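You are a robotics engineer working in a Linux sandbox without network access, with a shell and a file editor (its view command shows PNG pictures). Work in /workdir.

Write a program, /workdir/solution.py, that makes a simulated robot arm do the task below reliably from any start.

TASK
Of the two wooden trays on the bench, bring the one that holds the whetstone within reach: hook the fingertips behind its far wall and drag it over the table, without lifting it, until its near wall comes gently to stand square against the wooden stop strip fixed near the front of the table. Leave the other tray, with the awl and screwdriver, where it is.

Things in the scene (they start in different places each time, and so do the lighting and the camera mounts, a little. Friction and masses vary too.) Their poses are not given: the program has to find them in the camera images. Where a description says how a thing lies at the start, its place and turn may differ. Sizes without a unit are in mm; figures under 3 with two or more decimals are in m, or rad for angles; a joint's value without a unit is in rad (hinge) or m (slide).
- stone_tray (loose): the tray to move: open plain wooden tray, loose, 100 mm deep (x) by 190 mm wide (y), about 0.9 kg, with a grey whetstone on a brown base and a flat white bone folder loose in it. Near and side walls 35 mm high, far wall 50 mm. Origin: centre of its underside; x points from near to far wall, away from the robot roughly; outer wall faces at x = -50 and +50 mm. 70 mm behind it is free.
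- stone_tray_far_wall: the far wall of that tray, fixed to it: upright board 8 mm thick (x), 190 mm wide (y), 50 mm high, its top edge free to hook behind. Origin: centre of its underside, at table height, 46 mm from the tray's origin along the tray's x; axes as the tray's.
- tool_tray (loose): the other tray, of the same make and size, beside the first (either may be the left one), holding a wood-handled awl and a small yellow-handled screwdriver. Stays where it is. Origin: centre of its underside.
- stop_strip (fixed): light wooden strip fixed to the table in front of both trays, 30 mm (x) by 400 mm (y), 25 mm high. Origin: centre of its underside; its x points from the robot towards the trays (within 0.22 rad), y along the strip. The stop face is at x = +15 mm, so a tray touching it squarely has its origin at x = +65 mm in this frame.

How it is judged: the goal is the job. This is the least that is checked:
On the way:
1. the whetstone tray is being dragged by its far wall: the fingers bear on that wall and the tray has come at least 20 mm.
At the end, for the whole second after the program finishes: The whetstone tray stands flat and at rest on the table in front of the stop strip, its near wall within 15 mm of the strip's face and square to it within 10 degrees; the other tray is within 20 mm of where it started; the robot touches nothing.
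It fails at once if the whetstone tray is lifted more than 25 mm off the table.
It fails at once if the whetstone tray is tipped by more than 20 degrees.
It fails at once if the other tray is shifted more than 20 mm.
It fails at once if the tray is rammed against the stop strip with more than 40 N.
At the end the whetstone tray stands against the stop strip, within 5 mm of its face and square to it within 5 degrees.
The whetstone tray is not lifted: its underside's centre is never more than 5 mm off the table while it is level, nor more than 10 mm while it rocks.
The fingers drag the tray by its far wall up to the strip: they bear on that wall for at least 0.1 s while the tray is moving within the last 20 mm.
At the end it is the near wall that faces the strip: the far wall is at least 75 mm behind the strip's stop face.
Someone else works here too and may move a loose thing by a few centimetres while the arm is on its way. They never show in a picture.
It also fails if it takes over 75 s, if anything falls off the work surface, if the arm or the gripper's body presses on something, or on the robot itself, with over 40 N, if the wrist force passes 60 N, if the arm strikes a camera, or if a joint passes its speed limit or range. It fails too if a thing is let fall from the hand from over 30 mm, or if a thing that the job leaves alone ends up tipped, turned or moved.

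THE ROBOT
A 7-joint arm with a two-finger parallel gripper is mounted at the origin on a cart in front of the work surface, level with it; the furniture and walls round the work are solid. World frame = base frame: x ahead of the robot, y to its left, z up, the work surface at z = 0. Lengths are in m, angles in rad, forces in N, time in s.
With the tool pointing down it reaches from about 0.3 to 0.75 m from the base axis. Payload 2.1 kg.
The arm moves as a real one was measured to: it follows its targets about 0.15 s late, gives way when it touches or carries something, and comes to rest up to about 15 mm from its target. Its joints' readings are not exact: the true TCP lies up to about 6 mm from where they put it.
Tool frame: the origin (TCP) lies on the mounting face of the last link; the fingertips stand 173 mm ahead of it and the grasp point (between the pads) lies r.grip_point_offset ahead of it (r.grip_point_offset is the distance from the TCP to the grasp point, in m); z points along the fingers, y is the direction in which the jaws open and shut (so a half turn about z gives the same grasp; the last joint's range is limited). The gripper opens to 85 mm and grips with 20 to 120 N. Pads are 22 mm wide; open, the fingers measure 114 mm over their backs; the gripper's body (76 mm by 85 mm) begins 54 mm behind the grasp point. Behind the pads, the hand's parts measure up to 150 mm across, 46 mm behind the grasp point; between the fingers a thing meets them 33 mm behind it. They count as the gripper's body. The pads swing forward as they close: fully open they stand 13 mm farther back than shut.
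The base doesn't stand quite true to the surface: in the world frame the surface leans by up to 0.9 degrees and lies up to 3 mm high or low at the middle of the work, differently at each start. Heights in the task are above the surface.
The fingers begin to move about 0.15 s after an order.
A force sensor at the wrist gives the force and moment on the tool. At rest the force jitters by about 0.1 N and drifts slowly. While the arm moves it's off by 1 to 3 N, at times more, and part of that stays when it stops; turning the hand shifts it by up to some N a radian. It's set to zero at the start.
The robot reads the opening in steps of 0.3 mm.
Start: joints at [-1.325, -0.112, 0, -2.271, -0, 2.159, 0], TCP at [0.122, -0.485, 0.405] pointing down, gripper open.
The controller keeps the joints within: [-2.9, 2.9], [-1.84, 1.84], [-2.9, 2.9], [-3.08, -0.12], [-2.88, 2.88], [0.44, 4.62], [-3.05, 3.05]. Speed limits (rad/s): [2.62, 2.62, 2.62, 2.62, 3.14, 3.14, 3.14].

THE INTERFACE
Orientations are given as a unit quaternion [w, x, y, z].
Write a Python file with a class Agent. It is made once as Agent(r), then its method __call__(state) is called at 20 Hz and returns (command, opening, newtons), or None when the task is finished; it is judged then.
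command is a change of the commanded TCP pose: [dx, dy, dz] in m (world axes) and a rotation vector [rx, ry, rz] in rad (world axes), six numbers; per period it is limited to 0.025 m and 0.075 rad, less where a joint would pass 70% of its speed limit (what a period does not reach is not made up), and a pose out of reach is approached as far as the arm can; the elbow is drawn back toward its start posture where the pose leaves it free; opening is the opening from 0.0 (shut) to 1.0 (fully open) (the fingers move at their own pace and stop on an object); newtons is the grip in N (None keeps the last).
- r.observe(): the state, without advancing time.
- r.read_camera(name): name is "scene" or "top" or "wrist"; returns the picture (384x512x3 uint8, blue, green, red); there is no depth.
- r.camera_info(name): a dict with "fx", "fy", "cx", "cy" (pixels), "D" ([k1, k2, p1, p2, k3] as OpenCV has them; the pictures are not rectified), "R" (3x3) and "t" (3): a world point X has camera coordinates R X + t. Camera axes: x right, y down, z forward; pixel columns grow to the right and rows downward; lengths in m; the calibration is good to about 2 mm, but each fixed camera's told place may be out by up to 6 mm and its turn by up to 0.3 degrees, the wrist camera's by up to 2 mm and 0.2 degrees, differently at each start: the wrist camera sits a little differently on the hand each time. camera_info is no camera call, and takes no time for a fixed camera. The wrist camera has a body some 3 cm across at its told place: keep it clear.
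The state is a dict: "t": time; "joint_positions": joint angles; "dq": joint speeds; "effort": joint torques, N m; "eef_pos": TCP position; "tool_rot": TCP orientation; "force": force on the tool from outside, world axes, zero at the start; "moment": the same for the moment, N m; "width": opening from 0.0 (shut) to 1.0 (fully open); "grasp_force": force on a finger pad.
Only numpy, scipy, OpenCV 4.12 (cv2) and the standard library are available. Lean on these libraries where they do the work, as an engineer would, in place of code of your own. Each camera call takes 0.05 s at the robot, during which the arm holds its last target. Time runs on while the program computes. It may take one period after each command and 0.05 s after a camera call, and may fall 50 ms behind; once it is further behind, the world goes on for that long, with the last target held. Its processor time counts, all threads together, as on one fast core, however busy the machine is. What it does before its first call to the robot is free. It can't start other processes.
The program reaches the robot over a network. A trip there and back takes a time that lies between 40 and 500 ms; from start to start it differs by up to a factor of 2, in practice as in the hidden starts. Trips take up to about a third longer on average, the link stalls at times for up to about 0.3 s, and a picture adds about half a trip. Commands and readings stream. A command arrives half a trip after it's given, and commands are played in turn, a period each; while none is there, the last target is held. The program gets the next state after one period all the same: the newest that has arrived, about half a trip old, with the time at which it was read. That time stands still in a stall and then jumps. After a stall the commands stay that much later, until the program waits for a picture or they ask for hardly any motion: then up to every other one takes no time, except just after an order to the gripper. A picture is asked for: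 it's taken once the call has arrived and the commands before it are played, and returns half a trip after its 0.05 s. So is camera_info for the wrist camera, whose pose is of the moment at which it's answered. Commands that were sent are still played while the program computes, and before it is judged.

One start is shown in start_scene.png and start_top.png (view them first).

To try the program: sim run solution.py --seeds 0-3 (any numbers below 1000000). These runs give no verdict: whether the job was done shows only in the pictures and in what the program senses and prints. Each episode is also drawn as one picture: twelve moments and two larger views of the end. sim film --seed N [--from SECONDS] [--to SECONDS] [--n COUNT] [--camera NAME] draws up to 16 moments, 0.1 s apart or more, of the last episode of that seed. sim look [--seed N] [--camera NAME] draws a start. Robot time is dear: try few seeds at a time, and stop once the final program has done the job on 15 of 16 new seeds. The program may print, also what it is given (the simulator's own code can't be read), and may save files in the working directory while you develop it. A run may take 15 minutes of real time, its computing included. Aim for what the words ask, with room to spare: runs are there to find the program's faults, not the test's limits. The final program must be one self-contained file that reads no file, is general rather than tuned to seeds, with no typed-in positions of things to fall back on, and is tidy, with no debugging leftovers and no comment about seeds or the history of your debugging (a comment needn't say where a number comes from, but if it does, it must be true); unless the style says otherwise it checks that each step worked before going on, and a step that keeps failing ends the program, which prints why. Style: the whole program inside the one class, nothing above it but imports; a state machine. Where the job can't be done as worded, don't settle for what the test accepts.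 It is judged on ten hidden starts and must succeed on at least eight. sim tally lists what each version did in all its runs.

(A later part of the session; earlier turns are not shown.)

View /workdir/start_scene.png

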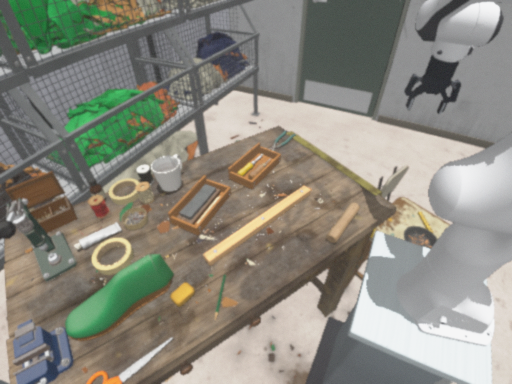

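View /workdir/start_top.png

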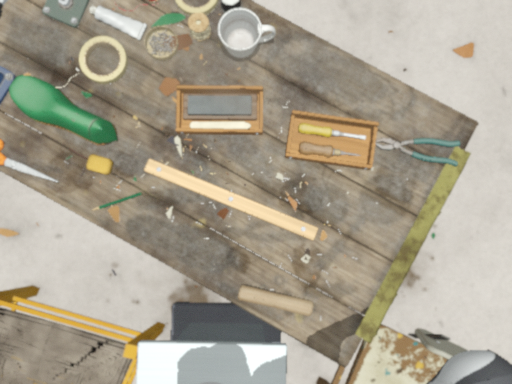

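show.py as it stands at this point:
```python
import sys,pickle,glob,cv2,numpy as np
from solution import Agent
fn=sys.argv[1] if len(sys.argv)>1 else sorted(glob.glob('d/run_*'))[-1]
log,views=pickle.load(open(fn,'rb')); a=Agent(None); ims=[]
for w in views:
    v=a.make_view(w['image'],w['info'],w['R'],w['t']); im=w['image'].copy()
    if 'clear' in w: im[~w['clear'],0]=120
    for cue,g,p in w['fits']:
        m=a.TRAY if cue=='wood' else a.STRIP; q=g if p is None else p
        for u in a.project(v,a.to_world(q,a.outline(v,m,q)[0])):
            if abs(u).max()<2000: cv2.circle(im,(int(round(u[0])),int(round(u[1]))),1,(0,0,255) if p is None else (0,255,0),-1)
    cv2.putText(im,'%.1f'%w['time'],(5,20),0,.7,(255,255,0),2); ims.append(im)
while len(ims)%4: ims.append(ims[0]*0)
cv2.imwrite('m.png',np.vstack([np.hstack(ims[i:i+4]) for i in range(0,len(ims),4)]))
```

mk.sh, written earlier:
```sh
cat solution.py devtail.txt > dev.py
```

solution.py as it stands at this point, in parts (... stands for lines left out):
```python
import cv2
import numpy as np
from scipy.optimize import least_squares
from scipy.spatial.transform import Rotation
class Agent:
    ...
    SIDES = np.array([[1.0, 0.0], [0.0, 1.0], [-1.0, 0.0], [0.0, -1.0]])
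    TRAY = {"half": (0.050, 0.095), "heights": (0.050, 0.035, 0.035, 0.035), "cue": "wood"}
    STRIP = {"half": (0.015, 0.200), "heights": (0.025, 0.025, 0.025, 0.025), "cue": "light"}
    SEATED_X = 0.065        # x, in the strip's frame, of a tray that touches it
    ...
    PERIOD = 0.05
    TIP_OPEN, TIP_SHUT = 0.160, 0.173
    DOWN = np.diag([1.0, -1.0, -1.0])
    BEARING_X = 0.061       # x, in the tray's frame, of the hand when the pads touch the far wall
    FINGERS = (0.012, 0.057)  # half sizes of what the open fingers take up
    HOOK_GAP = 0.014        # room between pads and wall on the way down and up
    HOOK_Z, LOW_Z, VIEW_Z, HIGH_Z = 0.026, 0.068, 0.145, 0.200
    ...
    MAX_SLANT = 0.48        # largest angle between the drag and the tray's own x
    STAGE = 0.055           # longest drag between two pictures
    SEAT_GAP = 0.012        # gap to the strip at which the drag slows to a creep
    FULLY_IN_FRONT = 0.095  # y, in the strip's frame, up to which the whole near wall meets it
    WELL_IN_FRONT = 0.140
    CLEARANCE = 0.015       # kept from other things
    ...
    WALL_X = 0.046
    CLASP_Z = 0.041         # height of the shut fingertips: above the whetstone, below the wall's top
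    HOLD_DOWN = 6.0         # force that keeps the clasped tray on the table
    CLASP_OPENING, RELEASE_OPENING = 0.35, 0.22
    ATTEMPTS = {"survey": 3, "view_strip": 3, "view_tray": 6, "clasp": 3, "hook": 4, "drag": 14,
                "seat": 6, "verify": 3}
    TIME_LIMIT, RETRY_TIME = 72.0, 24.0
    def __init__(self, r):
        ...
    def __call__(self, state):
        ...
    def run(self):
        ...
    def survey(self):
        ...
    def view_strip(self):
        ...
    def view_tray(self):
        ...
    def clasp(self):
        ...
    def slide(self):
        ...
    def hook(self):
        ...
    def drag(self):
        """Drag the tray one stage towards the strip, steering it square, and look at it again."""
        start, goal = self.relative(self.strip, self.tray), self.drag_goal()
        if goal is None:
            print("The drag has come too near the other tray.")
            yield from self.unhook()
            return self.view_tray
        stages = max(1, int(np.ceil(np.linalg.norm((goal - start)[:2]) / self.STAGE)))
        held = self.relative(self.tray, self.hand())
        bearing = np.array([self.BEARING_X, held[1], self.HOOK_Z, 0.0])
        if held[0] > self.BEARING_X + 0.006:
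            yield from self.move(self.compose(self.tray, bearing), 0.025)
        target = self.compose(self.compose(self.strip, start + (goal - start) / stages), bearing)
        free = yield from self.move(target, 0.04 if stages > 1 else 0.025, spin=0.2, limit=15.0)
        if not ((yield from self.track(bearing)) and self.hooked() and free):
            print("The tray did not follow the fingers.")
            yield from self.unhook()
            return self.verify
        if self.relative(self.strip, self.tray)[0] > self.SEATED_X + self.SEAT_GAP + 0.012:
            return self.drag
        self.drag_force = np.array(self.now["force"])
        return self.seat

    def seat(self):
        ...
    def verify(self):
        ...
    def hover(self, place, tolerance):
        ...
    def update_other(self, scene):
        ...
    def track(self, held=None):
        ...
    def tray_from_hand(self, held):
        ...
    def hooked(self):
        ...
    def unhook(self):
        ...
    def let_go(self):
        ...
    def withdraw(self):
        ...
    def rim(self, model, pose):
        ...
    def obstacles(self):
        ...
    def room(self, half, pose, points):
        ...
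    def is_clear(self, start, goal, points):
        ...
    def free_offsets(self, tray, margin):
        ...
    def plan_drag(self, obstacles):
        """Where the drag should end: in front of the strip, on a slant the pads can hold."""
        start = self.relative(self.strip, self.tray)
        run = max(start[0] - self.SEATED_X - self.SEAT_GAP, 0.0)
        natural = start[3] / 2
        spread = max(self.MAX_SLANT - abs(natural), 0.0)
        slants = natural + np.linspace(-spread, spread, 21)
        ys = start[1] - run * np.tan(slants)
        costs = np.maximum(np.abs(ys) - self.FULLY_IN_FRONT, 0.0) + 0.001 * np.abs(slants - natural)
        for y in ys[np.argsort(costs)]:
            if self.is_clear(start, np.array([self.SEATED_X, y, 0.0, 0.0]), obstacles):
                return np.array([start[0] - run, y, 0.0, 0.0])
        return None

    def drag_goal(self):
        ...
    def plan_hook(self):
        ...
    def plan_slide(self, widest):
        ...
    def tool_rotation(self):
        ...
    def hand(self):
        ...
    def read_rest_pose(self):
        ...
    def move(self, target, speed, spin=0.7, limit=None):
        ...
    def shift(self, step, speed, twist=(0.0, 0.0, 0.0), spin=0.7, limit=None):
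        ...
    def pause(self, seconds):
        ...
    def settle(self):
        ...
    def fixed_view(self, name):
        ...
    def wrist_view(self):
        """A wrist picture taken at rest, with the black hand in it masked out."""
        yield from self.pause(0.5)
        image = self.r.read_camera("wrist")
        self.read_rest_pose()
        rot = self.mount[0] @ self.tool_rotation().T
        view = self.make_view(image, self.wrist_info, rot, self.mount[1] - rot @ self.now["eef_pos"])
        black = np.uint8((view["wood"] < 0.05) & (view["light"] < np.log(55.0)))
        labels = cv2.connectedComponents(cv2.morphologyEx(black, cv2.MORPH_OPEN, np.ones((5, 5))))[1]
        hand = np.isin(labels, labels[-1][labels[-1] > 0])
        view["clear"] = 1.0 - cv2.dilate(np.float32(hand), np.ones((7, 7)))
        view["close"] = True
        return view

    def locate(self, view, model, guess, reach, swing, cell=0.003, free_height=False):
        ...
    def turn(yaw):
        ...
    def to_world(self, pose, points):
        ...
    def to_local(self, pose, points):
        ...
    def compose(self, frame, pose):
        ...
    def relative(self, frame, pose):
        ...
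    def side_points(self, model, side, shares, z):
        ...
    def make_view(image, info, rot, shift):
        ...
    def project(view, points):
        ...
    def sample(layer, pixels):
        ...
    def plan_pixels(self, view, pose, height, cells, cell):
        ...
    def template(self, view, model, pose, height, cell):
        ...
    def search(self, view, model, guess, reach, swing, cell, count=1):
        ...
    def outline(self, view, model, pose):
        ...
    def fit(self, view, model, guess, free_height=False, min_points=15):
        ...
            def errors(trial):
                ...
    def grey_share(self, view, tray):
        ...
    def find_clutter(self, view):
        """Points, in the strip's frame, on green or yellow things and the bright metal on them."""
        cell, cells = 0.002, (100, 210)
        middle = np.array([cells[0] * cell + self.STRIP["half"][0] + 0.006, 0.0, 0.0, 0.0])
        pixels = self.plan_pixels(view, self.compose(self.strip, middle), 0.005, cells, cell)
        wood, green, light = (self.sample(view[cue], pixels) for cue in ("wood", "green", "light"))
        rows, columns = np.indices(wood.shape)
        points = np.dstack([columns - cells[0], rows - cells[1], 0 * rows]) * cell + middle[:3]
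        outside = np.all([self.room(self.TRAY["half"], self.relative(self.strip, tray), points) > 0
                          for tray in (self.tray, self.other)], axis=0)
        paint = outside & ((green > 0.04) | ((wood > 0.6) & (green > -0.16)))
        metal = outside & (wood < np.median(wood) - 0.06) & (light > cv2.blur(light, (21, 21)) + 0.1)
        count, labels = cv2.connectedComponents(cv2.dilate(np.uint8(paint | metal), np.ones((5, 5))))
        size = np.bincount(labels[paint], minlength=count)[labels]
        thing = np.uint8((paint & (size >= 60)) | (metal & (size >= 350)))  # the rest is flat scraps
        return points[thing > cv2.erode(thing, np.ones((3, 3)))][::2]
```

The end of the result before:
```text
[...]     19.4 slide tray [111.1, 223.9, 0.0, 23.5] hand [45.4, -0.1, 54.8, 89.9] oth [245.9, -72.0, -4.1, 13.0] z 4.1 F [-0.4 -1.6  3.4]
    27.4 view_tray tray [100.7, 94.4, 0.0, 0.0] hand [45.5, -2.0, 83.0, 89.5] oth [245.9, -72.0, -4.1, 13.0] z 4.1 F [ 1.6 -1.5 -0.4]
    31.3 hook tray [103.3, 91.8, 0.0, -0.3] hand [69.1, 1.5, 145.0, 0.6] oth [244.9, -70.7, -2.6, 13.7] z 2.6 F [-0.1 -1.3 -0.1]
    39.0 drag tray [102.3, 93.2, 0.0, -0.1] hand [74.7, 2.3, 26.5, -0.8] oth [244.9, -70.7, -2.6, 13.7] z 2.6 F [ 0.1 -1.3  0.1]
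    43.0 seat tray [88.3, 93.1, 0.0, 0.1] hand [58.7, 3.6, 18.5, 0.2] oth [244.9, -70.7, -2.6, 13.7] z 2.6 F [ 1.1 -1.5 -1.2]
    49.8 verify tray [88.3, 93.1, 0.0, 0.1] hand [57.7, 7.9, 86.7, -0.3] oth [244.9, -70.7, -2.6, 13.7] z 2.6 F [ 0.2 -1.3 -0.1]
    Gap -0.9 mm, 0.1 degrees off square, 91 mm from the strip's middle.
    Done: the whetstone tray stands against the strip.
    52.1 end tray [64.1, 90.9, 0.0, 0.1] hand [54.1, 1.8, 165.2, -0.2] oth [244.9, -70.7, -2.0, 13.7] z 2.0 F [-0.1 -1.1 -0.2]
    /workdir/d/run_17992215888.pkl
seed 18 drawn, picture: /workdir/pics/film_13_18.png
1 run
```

```bash
cd /workdir; sed -i 's/self.SEATED_X + self.SEAT_GAP + 0.012:/self.SEATED_X + self.SEAT_GAP + 0.005:/' solution.py; cat solution.py | head -330; awk 'length>100{print FILENAME": "FNR": "length}' solution.py
```

```text
import cv2
import numpy as np
from scipy.optimize import least_squares
from scipy.spatial.transform import Rotation


class Agent:
    """Hooks the open fingers behind the whetstone tray's far wall and drags it to the stop strip.

    A state machine: each state is a generator that yields one command per period and returns
    the next state. A tray that stands so far beyond the strip's end that no drag can steer it
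    in front of the strip is first slid sideways over the table, held by the top of its far wall.
    """

    # Things: half sizes in x and y, heights of the sides, and the picture cue that shows them.
    SIDES = np.array([[1.0, 0.0], [0.0, 1.0], [-1.0, 0.0], [0.0, -1.0]])
    TRAY = {"half": (0.050, 0.095), "heights": (0.050, 0.035, 0.035, 0.035), "cue": "wood"}
    STRIP = {"half": (0.015, 0.200), "heights": (0.025, 0.025, 0.025, 0.025), "cue": "light"}
    SEATED_X = 0.065        # x, in the strip's frame, of a tray that touches it

    # The hand. Its pose is that of the point midway between the fully open fingertips.
    PERIOD = 0.05
    TIP_OPEN, TIP_SHUT = 0.160, 0.173
    DOWN = np.diag([1.0, -1.0, -1.0])
    BEARING_X = 0.061       # x, in the tray's frame, of the hand when the pads touch the far wall
    FINGERS = (0.012, 0.057)  # half sizes of what the open fingers take up
    HOOK_GAP = 0.014        # room between pads and wall on the way down and up
    HOOK_Z, LOW_Z, VIEW_Z, HIGH_Z = 0.026, 0.068, 0.145, 0.200

    # The drag.
    MAX_SLANT = 0.48        # largest angle between the drag and the tray's own x
    STAGE = 0.055           # longest drag between two pictures
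    SEAT_GAP = 0.012        # gap to the strip at which the drag slows to a creep
    FULLY_IN_FRONT = 0.095  # y, in the strip's frame, up to which the whole near wall meets it
    WELL_IN_FRONT = 0.140
    CLEARANCE = 0.015       # kept from other things

    # The sideways slide.
    WALL_X = 0.046
    CLASP_Z = 0.041         # height of the shut fingertips: above the whetstone, below the wall's top
    HOLD_DOWN = 6.0         # force that keeps the clasped tray on the table
    CLASP_OPENING, RELEASE_OPENING = 0.35, 0.22

    ATTEMPTS = {"survey": 3, "view_strip": 3, "view_tray": 6, "clasp": 3, "hook": 4, "drag": 14,
                "seat": 6, "verify": 3}
    TIME_LIMIT, RETRY_TIME = 72.0, 24.0

    def __init__(self, r):
        cv2.setNumThreads(1)
        self.r = r
        self.now = None     # the newest state
        self.aim = None     # TCP position and rotation expected once all commands are played
        self.opening = 1.0
        self.visits = {}
        self.mount = self.wrist_info = self.first_scene = None
        self.strip = self.tray = self.other = self.first_other = None
        self.clutter = self.route = None
        self.free_force = self.drag_force = None
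        self.machine = self.run()

    def __call__(self, state):
        self.now = state
        if state["t"] > self.TIME_LIMIT:
            print("Stopped: out of time.")
            return None
        command = next(self.machine, None)
        return None if command is None else (command, self.opening, 60.0)

    def run(self):
        state = self.survey
        while state is not None:
            name = state.__name__
            self.visits[name] = self.visits.get(name, 0) + 1
            if self.visits[name] > self.ATTEMPTS.get(name, np.inf):
                print(f"Stopped: step '{name}' keeps failing.")
                yield from (self.unhook() if name in ("drag", "seat") else self.withdraw())
                return
            state = yield from state()

    # ------------------------------------------------------------------ states

    def survey(self):
        """Find the strip and both trays from above, and the wrist camera's place on the hand."""
        self.wrist_info = self.r.camera_info("wrist")
        self.read_rest_pose()
        rot, shift = np.asarray(self.wrist_info["R"]), np.asarray(self.wrist_info["t"])
        self.mount = (rot @ self.tool_rotation(), shift + rot @ self.now["eef_pos"])
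        self.first_scene, view = self.fixed_view("scene"), self.fixed_view("top")
        yield np.zeros(6)
        workspace = np.array([0.5, 0.0, 0.0, 0.0])
        self.strip = self.locate(view, self.STRIP, workspace, 0.45, 0.9, cell=0.004)
        trays = [self.fit(view, self.TRAY, guess, min_points=70)
                 for guess in self.search(view, self.TRAY, workspace, 0.45, 0.9, 0.004, count=5)]
        trays = [(self.grey_share(view, tray), tray) for tray in trays if tray is not None][:2]
        trays.sort(key=lambda entry: entry[0])
        if self.strip is None or len(trays) < 2 or trays[1][0] < trays[0][0] + 0.15:
            print("The strip and the two trays could not be told apart from above.")
            return self.survey
        self.other, self.tray = trays[0][1], trays[1][1]
        self.clutter = self.find_clutter(view)
        return self.view_strip

    def view_strip(self):
        """Measure the strip with the wrist camera, and correct the trays by the same shift."""
        y = np.clip(self.relative(self.strip, self.tray)[1], -0.12, 0.12)
        height = self.HIGH_Z + 0.03 * self.visits["view_strip"]
        yield from self.move(self.compose(self.strip, [0.07, y, height, 0.0]), 0.25)
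        view = yield from self.wrist_view()
        strip = self.locate(view, self.STRIP, self.strip, 0.021, 0.04)
        if strip is None:
            print("The wrist camera did not find the strip.")
            return self.view_strip
        self.tray, self.other = (self.compose(strip, self.relative(self.strip, tray))
                                 for tray in (self.tray, self.other))
        self.strip, self.first_other = strip, self.other.copy()
        return self.view_tray

    def view_tray(self):
        """Measure both trays afresh, as they may have been moved, and choose the next step."""
        above = [self.BEARING_X + self.HOOK_GAP - 0.004, 0.0, self.VIEW_Z, 0.0]
        yield from self.move(self.compose(self.tray, above), 0.15)
        view = yield from self.wrist_view()
        tray = self.locate(view, self.TRAY, self.tray, 0.07, 0.4, free_height=True)
        scene = self.fixed_view("scene")
        if tray is None or self.grey_share(view, tray) < 0.25:
            print("The wrist camera did not find the whetstone tray.")
            tray = self.locate(scene, self.TRAY, self.tray, 0.1, 0.5)
            self.tray = self.tray if tray is None else tray
            return self.view_tray
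        self.tray = tray
        self.strip[2] = tray[2]
        self.update_other(scene)
        goal = self.plan_drag(self.obstacles())
        reached = np.inf if goal is None else abs(goal[1])
        if reached > (self.STRIP["half"][1] if "slide" in self.visits else self.WELL_IN_FRONT):
            self.route = self.plan_slide(reached - 0.012)
            if self.route is not None:
                return self.clasp
        if goal is None:
            print("No way to the strip is clear of everything; keeping clear of the other tray.")
        return self.hook

    def clasp(self):
        """Close the fingertips on the top of the far wall."""
        height = self.CLASP_Z + self.TIP_SHUT - self.TIP_OPEN
        yaw = np.copysign(np.pi / 2, self.relative(self.strip, self.tray)[1])
        self.opening = self.CLASP_OPENING
        above = np.array([self.WALL_X, 0.0, height + 0.03, yaw])
        yield from self.move(self.compose(self.tray, above + [0, 0, 0.05, 0]), 0.1, spin=1.0)
        yield from self.settle()
        if not (yield from self.hover(above, [0.005, 0.02])):
            yield from self.withdraw()
            return self.view_tray
        self.free_force = np.array(self.now["force"])
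        target = self.compose(self.tray, [self.WALL_X, 0.0, height, yaw])
        free = yield from self.move(target + [0, 0, 0.004, 0], 0.025, limit=8.0)
        yield from self.settle()
        if free:
            yield from self.move(target, 0.02, limit=8.0)
            self.opening = 0.0
            yield from self.pause(0.6)
            yield from self.settle()
            if 0.04 < self.now["width"] < 0.16:
                return self.slide
        print("The fingers did not close on the far wall.")
        yield from self.let_go()
        return self.view_tray

    def slide(self):
        """Slide the clasped tray over the table to a place from which it can be dragged home."""
        grip = self.relative(self.tray, self.hand())
        free = True
        for pose in self.route:
            target = self.compose(self.compose(self.strip, pose), grip)
            for _ in range(6):
                way = target - self.hand()
                length = np.linalg.norm(way[:2])
                if not free or length < 0.005:
                    break
                stage = self.hand() + way * [1, 1, 0, 1] * min(0.09 / length, 1.0)
                pressing = self.now["force"][2] - self.free_force[2]
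                stage[2] += np.clip((pressing - self.HOLD_DOWN) * 0.0007, -0.003, 0.001)
                free = yield from self.move(stage, 0.04, spin=0.25, limit=20.0)
                yield from self.settle()
        if not free:
            print("The slide met resistance.")
        self.tray = self.tray_from_hand(grip)
        yield from self.let_go()
        return self.view_tray

    def hook(self):
        """Lower the open fingers behind the far wall."""
        offset = self.plan_hook()
        if offset is None:
            print("Stopped: the other tray leaves no room to hook and drag.")
            return None
        above = np.array([self.BEARING_X + self.HOOK_GAP, offset, self.LOW_Z, 0.0])
        if not (yield from self.hover(above, [0.007, 0.012])):
            yield from self.withdraw()
            return self.view_tray
        target = self.compose(self.tray, [above[0], above[1], self.HOOK_Z, 0.0])
        free = yield from self.move(target, 0.03, limit=8.0)
        if free and (yield from self.track()) and self.hooked():
            self.update_other(self.fixed_view("scene"))
            return self.drag
        print("The fingers did not get behind the far wall.")
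        yield from self.withdraw()
        return self.view_tray

    def drag(self):
        """Drag the tray one stage towards the strip, steering it square, and look at it again."""
        start, goal = self.relative(self.strip, self.tray), self.drag_goal()
        if goal is None:
            print("The drag has come too near the other tray.")
            yield from self.unhook()
            return self.view_tray
        stages = max(1, int(np.ceil(np.linalg.norm((goal - start)[:2]) / self.STAGE)))
        held = self.relative(self.tray, self.hand())
        bearing = np.array([self.BEARING_X, held[1], self.HOOK_Z, 0.0])
        if held[0] > self.BEARING_X + 0.006:
            yield from self.move(self.compose(self.tray, bearing), 0.025)
        target = self.compose(self.compose(self.strip, start + (goal - start) / stages), bearing)
        free = yield from self.move(target, 0.04 if stages > 1 else 0.025, spin=0.2, limit=15.0)
        if not ((yield from self.track(bearing)) and self.hooked() and free):
            print("The tray did not follow the fingers.")
            yield from self.unhook()
            return self.verify
        if self.relative(self.strip, self.tray)[0] > self.SEATED_X + self.SEAT_GAP + 0.005:
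            return self.drag
        self.drag_force = np.array(self.now["force"])
        return self.seat

    def seat(self):
        """Creep on until the strip is felt."""
        touching = self.SEATED_X + self.BEARING_X
        y = self.relative(self.strip, self.hand())[1]
        beyond = self.compose(self.strip, [touching - 0.009, y, self.HOOK_Z, 0.0])
        yield from self.move(beyond, 0.012, limit=6.0)
        yield from self.settle()
        pressing = (self.now["force"] - self.drag_force) @ self.turn(self.strip[3])[:, 0]
        arrived = self.relative(self.strip, self.hand())[0] < touching + 0.004
        if pressing < (2.5 if arrived else 8.0):
            return self.seat
        yield from self.unhook()
        return self.verify

    def verify(self):
        """With the hand clear, check that the tray stands square against the strip."""
        yield from self.move(self.compose(self.tray, [0.03, 0.0, self.VIEW_Z + 0.02, 0.0]), 0.12)
        view = yield from self.wrist_view()
        tray = self.locate(view, self.TRAY, self.tray, 0.05, 0.3, free_height=True)
        if tray is None:
            print("The wrist camera did not find the tray after the drag.")
            return self.view_tray
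        self.tray = tray
        self.strip[2] = tray[2]
        strip = self.fit(view, self.STRIP, self.strip)
        self.strip = self.strip if strip is None else strip
        x, y, _, yaw = self.relative(self.strip, tray)
        gap = x - self.SEATED_X
        print(f"Gap {gap * 1000:.1f} mm, {np.degrees(yaw):.1f} degrees off square, "
              f"{y * 1000:.0f} mm from the strip's middle.")
        if abs(gap) < 0.003 and abs(yaw) < 0.035 and abs(y) < self.STRIP["half"][1]:
            print("Done: the whetstone tray stands against the strip.")
            return None
        if self.now["t"] > self.TIME_LIMIT - self.RETRY_TIME:
            print("Stopped: the tray is not against the strip, and no time is left to try again.")
            return None
        return self.view_tray

    # ----------------------------------------------------------- parts of states

    def hover(self, place, tolerance):
        """Bring the hand to a place in the tray's frame; False if the tray is lost or was moved."""
        for _ in range(4):
            yield from self.move(self.compose(self.tray, place), 0.1)
            view = yield from self.wrist_view()
            before, tray = self.tray, self.locate(view, self.TRAY, self.tray, 0.06, 0.35)
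            if tray is None:
                return False
            self.tray = tray
            if np.linalg.norm((tray - before)[:2]) > 0.015:
                return False
            miss = np.abs(self.relative(self.tray, self.hand()) - place)
            if np.all(miss[:2] < tolerance) and miss[3] < 0.05:
                return True
        return False

    def update_other(self, scene):
        """Shift the other tray by as much as it has moved between two scene pictures."""
        was, seen = (self.locate(view, self.TRAY, self.first_other, 0.07, 0.4)
                     for view in (self.first_scene, scene))
        if was is not None and seen is not None:
            self.other = self.first_other + seen - was

    def track(self, held=None):
        """Update the tray's pose from close up, where its ends may be out of sight."""
        view = yield from self.wrist_view()
        if held is not None:
            self.tray = self.tray_from_hand(held)
        tray = self.fit(view, self.TRAY, self.tray)
        if tray is None:
            tray = self.locate(view, self.TRAY, self.tray, 0.03, 0.35)
        if tray is not None:
            self.tray = tray
        return tray is not None

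    def tray_from_hand(self, held):
        """The tray's pose, given the hand's place in the tray's frame."""
        tray = self.compose(self.hand(), self.relative(held, np.zeros(4)))
        tray[2] = self.tray[2]
        return tray

    def hooked(self):
        """Whether both fingers are low behind the far wall."""
        x, y, z, _ = self.relative(self.tray, self.hand())
        return -0.008 < x - self.BEARING_X < 0.03 and abs(y) < 0.042 and z < 0.036

    def unhook(self):
        """Back away from the far wall before rising, so that the pads can't lift it."""
        yield from self.shift(self.turn(self.hand()[3]) @ [0.028, 0.0, 0.0], 0.05)
        yield from self.settle()
        yield from self.withdraw()

    def let_go(self):
        self.opening = self.RELEASE_OPENING
        yield from self.pause(0.6)
        yield from self.withdraw()

    def withdraw(self):
solution.py: 40: 102
solution.py: 481: 101
solution.py: 483: 101
solution.py: 551: 101
solution.py: 664: 101
solution.py: 665: 101
solution.py: 667: 101
```

```bash
cd /workdir; python3 - <<'E'
s=open('solution.py').read()
def rep(a,b):
    global s
    assert s.count(a)==1,(a,s.count(a)); s=s.replace(a,b)
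rep("""        yield from self.shift(self.turn(self.hand()[3]) @ [0.028, 0.0, 0.0], 0.05)
        yield from self.settle()
""","""        start = self.hand()
        for distance in (0.026, 0.008, 0.008):
            yield from self.shift(self.turn(start[3]) @ [distance, 0.0, 0.0], 0.05)
            yield from self.settle()
            if self.relative(start, self.hand())[0] > 0.005:
                break
""")
rep("# height of the shut fingertips: above the whetstone, below the wall's top","# height of the shut fingertips, just above the whetstone")
rep("""the next state. A tray that stands so far beyond the strip's end that no drag can steer it
    in front of the strip is first slid sideways over the table, held by the top of its far wall.""","""the next state. A tray that no hooked drag can steer to a free place in front of the strip
    is first slid sideways over the table, held by the top of its far wall.""")
rep("""    WELL_IN_FRONT = 0.140
""","""    WELL_IN_FRONT = 0.140   # y up to which three quarters of the near wall meet it
""")
rep("""        costs = np.maximum(np.abs(ys) - self.FULLY_IN_FRONT, 0.0) + 0.001 * np.abs(slants - natural)""","""        costs = np.maximum(np.abs(ys) - self.FULLY_IN_FRONT, 0) + 0.001 * np.abs(slants - natural)""")
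rep("""        view = self.make_view(image, self.wrist_info, rot, self.mount[1] - rot @ self.now["eef_pos"])
""","""        shift = self.mount[1] - rot @ self.now["eef_pos"]
        view = self.make_view(image, self.wrist_info, rot, shift)
""")
rep("""        labels = cv2.connectedComponents(cv2.morphologyEx(black, cv2.MORPH_OPEN, np.ones((5, 5))))[1]
""","""        black = cv2.morphologyEx(black, cv2.MORPH_OPEN, np.ones((5, 5)))
        labels = cv2.connectedComponents(black)[1]
""")
rep("""        metal = outside & (wood < np.median(wood) - 0.06) & (light > cv2.blur(light, (21, 21)) + 0.1)
        count, labels = cv2.connectedComponents(cv2.dilate(np.uint8(paint | metal), np.ones((5, 5))))
""","""        bright = light > cv2.blur(light, (21, 21)) + 0.1
        metal = outside & bright & (wood < np.median(wood) - 0.06)
        joined = cv2.dilate(np.uint8(paint | metal), np.ones((5, 5)))
        count, labels = cv2.connectedComponents(joined)
""")
rep("  # the rest is flat scraps","  # the rest is litter")
open('solution.py','w').write(s)
E
awk 'length>100{print FILENAME": "FNR": "$0}' solution.py; sim run solution.py --seeds 100-107
```

```text
solution.py: 557:         """The model's outline as the camera sees it on a level plane: plus inside, minus outside."""
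seed 100: ran (29.6 s, 0.34 s of it while the program computed)
  peaks (forces smoothed over 0.04 s; joint_speed as a share of its limit): {'wrist_N': 5.35, 'joint_speed': 0.21}
  printed:
    Gap -0.3 mm, 0.3 degrees off square, 15 mm from the strip's middle.
    Done: the whetstone tray stands against the strip.
seed 101: ran (30.96 s, 0.34 s of it while the program computed)
  peaks (forces smoothed over 0.04 s; joint_speed as a share of its limit): {'wrist_N': 6.42, 'joint_speed': 0.2}
  printed:
    Gap -0.1 mm, -0.0 degrees off square, -73 mm from the strip's middle.
    Done: the whetstone tray stands against the strip.
seed 102: ran (34.73 s, 0.29 s of it while the program computed)
  peaks (forces smoothed over 0.04 s; joint_speed as a share of its limit): {'wrist_N': 7.06, 'joint_speed': 0.25}
  printed:
    Gap -0.2 mm, 0.1 degrees off square, -86 mm from the strip's middle.
    Done: the whetstone tray stands against the strip.
seed 103: ran (31.12 s, 0.28 s of it while the program computed)
  peaks (forces smoothed over 0.04 s; joint_speed as a share of its limit): {'wrist_N': 5.45, 'joint_speed': 0.24}
  printed:
    Gap 0.3 mm, -0.2 degrees off square, -30 mm from the strip's middle.
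    Done: the whetstone tray stands against the strip.
seed 104: ran (71.71 s, 0.72 s of it while the program computed)
  peaks (forces smoothed over 0.04 s; joint_speed as a share of its limit): {'wrist_N': 7.59, 'joint_speed': 0.31}
  printed:
    Gap 0.0 mm, -0.1 degrees off square, 178 mm from the strip's middle.
    Done: the whetstone tray stands against the strip.
seed 105: ran (36.03 s, 0.51 s of it while the program computed)
  peaks (forces smoothed over 0.04 s; joint_speed as a share of its limit): {'wrist_N': 6.93, 'joint_speed': 0.25}
  printed:
    Gap 0.2 mm, 0.1 degrees off square, -8 mm from the strip's middle.
    Done: the whetstone tray stands against the strip.
seed 106: ran (47.83 s, 0.21 s of it while the program computed)
  peaks (forces smoothed over 0.04 s; joint_speed as a share of its limit): {'wrist_N': 8.69, 'joint_speed': 0.31}
  printed:
    Gap -0.6 mm, 0.0 degrees off square, -96 mm from the strip's middle.
    Done: the whetstone tray stands against the strip.
seed 107: ran (35.8 s, 0.5 s of it while the program computed)
  peaks (forces smoothed over 0.04 s; joint_speed as a share of its limit): {'wrist_N': 7.18, 'joint_speed': 0.2}
  printed:
    Gap -0.0 mm, 0.3 degrees off square, 22 mm from the strip's middle.
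    Done: the whetstone tray stands against the strip.
seed 100 drawn, picture: /workdir/pics/film_21_100.png
seed 101 drawn, picture: /workdir/pics/film_21_101.png
seed 102 drawn, picture: /workdir/pics/film_21_102.png
seed 103 drawn, picture: /workdir/pics/film_21_103.png
seed 104 drawn, picture: /workdir/pics/film_21_104.png
seed 105 drawn, picture: /workdir/pics/film_21_105.png
seed 106 drawn, picture: /workdir/pics/film_21_106.png
seed 107 drawn, picture: /workdir/pics/film_21_107.png
8 run
```

```bash
cd /workdir; sh mk.sh; sim run dev.py --seeds 104; python3 show.py
```

View /workdir/pics/film_21_104.png

View /workdir/pics/film_21_106.png

```text
seed 104: ran (70.46 s, 0.45 s of it while the program computed)
  peaks (forces smoothed over 0.04 s; joint_speed as a share of its limit): {'wrist_N': 7.02, 'joint_speed': 0.31}
  printed:
    1.7 view_strip tray [226.8, 146.1, 0.0, 13.6] hand [-497.8, -477.5, 244.3, -70.5] oth [112.7, -29.5, 0.0, 10.6] z -0.0 F [ 0.  -0.  -0.1]
    6.0 view_tray tray [226.8, 146.1, 0.0, 13.6] hand [-173.7, 19.5, 230.5, -13.1] oth [112.7, -29.5, 0.0, 10.6] z 0.0 F [-0.2  0.9 -0.1]
    9.3 clasp tray [228.1, 145.5, 0.0, 13.4] hand [72.7, -0.5, 144.8, -1.0] oth [112.7, -29.6, 0.2, 10.6] z -0.2 F [-0.1  0.6  0.4]
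    18.6 slide tray [225.3, 150.8, -0.0, 13.2] hand [45.8, -0.0, 54.7, 90.0] oth [112.7, -29.6, 0.2, 10.6] z -0.2 F [-3.6  0.5  2.4]
    22.5 view_tray tray [227.9, 181.3, -0.0, 2.0] hand [54.9, 3.5, 87.0, 89.5] oth [112.7, -29.6, 0.2, 10.6] z -0.2 F [-1.1  0.6  0.1]
    26.3 clasp tray [231.8, 179.3, 0.0, 1.9] hand [65.5, 4.9, 145.0, -0.1] oth [112.9, -29.4, -0.0, 10.5] z 0.0 F [ 0.   0.6 -0.2]
    35.5 slide tray [230.5, 181.1, -0.0, 1.9] hand [46.1, 0.1, 54.3, 90.0] oth [112.9, -29.4, -0.0, 10.5] z 0.0 F [-3.5  0.8  2.3]
    39.6 view_tray tray [229.6, 186.5, -0.0, 0.3] hand [49.9, 4.1, 85.4, 89.6] oth [112.9, -29.4, -0.0, 10.5] z 0.0 F [-1.1  1.  -0.1]
    43.5 hook tray [231.5, 184.5, 0.0, 0.5] hand [62.9, 2.6, 149.0, -0.5] oth [112.8, -29.4, -0.0, 10.6] z 0.0 F [-0.2  0.6 -0.2]
    49.3 drag tray [231.2, 184.5, -0.0, 0.8] hand [74.3, -1.1, 26.0, -0.0] oth [112.9, -29.6, -0.0, 10.6] z 0.0 F [-0.1  0.7  0.2]
    53.3 drag tray [191.7, 183.8, -0.0, 0.6] hand [59.3, 0.8, 20.0, -0.2] oth [112.9, -29.6, -0.0, 10.6] z 0.0 F [ 1.2  0.4 -1.1]
    55.6 drag tray [155.1, 184.2, -0.0, 0.5] hand [59.2, 0.8, 26.3, -0.1] oth [112.9, -29.6, -0.0, 10.6] z 0.0 F [ 0.9  0.4 -0.9]
    57.8 drag tray [118.2, 183.6, -0.0, 0.4] hand [59.1, 0.9, 26.4, -0.2] oth [112.9, -29.6, -0.0, 10.6] z 0.0 F [ 1.3  0.4 -0.4]
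    60.8 seat tray [79.5, 181.1, -0.0, 0.1] hand [59.2, 0.8, 26.5, -0.1] oth [112.9, -29.6, -0.0, 10.6] z 0.0 F [1.6 0.5 0.1]
    66.7 verify tray [79.5, 181.1, -0.0, 0.1] hand [63.5, 4.3, 89.4, -0.3] oth [112.9, -29.6, -0.0, 10.6] z 0.0 F [0.2 0.8 0.1]
    Gap -0.2 mm, 0.1 degrees off square, 177 mm from the strip's middle.
    Done: the whetstone tray stands against the strip.
    68.9 end tray [64.8, 177.3, -0.0, 0.1] hand [44.7, -0.8, 164.6, 0.1] oth [113.1, -31.3, -0.2, 10.7] z 0.2 F [-0.3  0.8 -0.1]
    /workdir/d/run_17992219271.pkl
seed 104 drawn, picture: /workdir/pics/film_22_104.png
1 run
```

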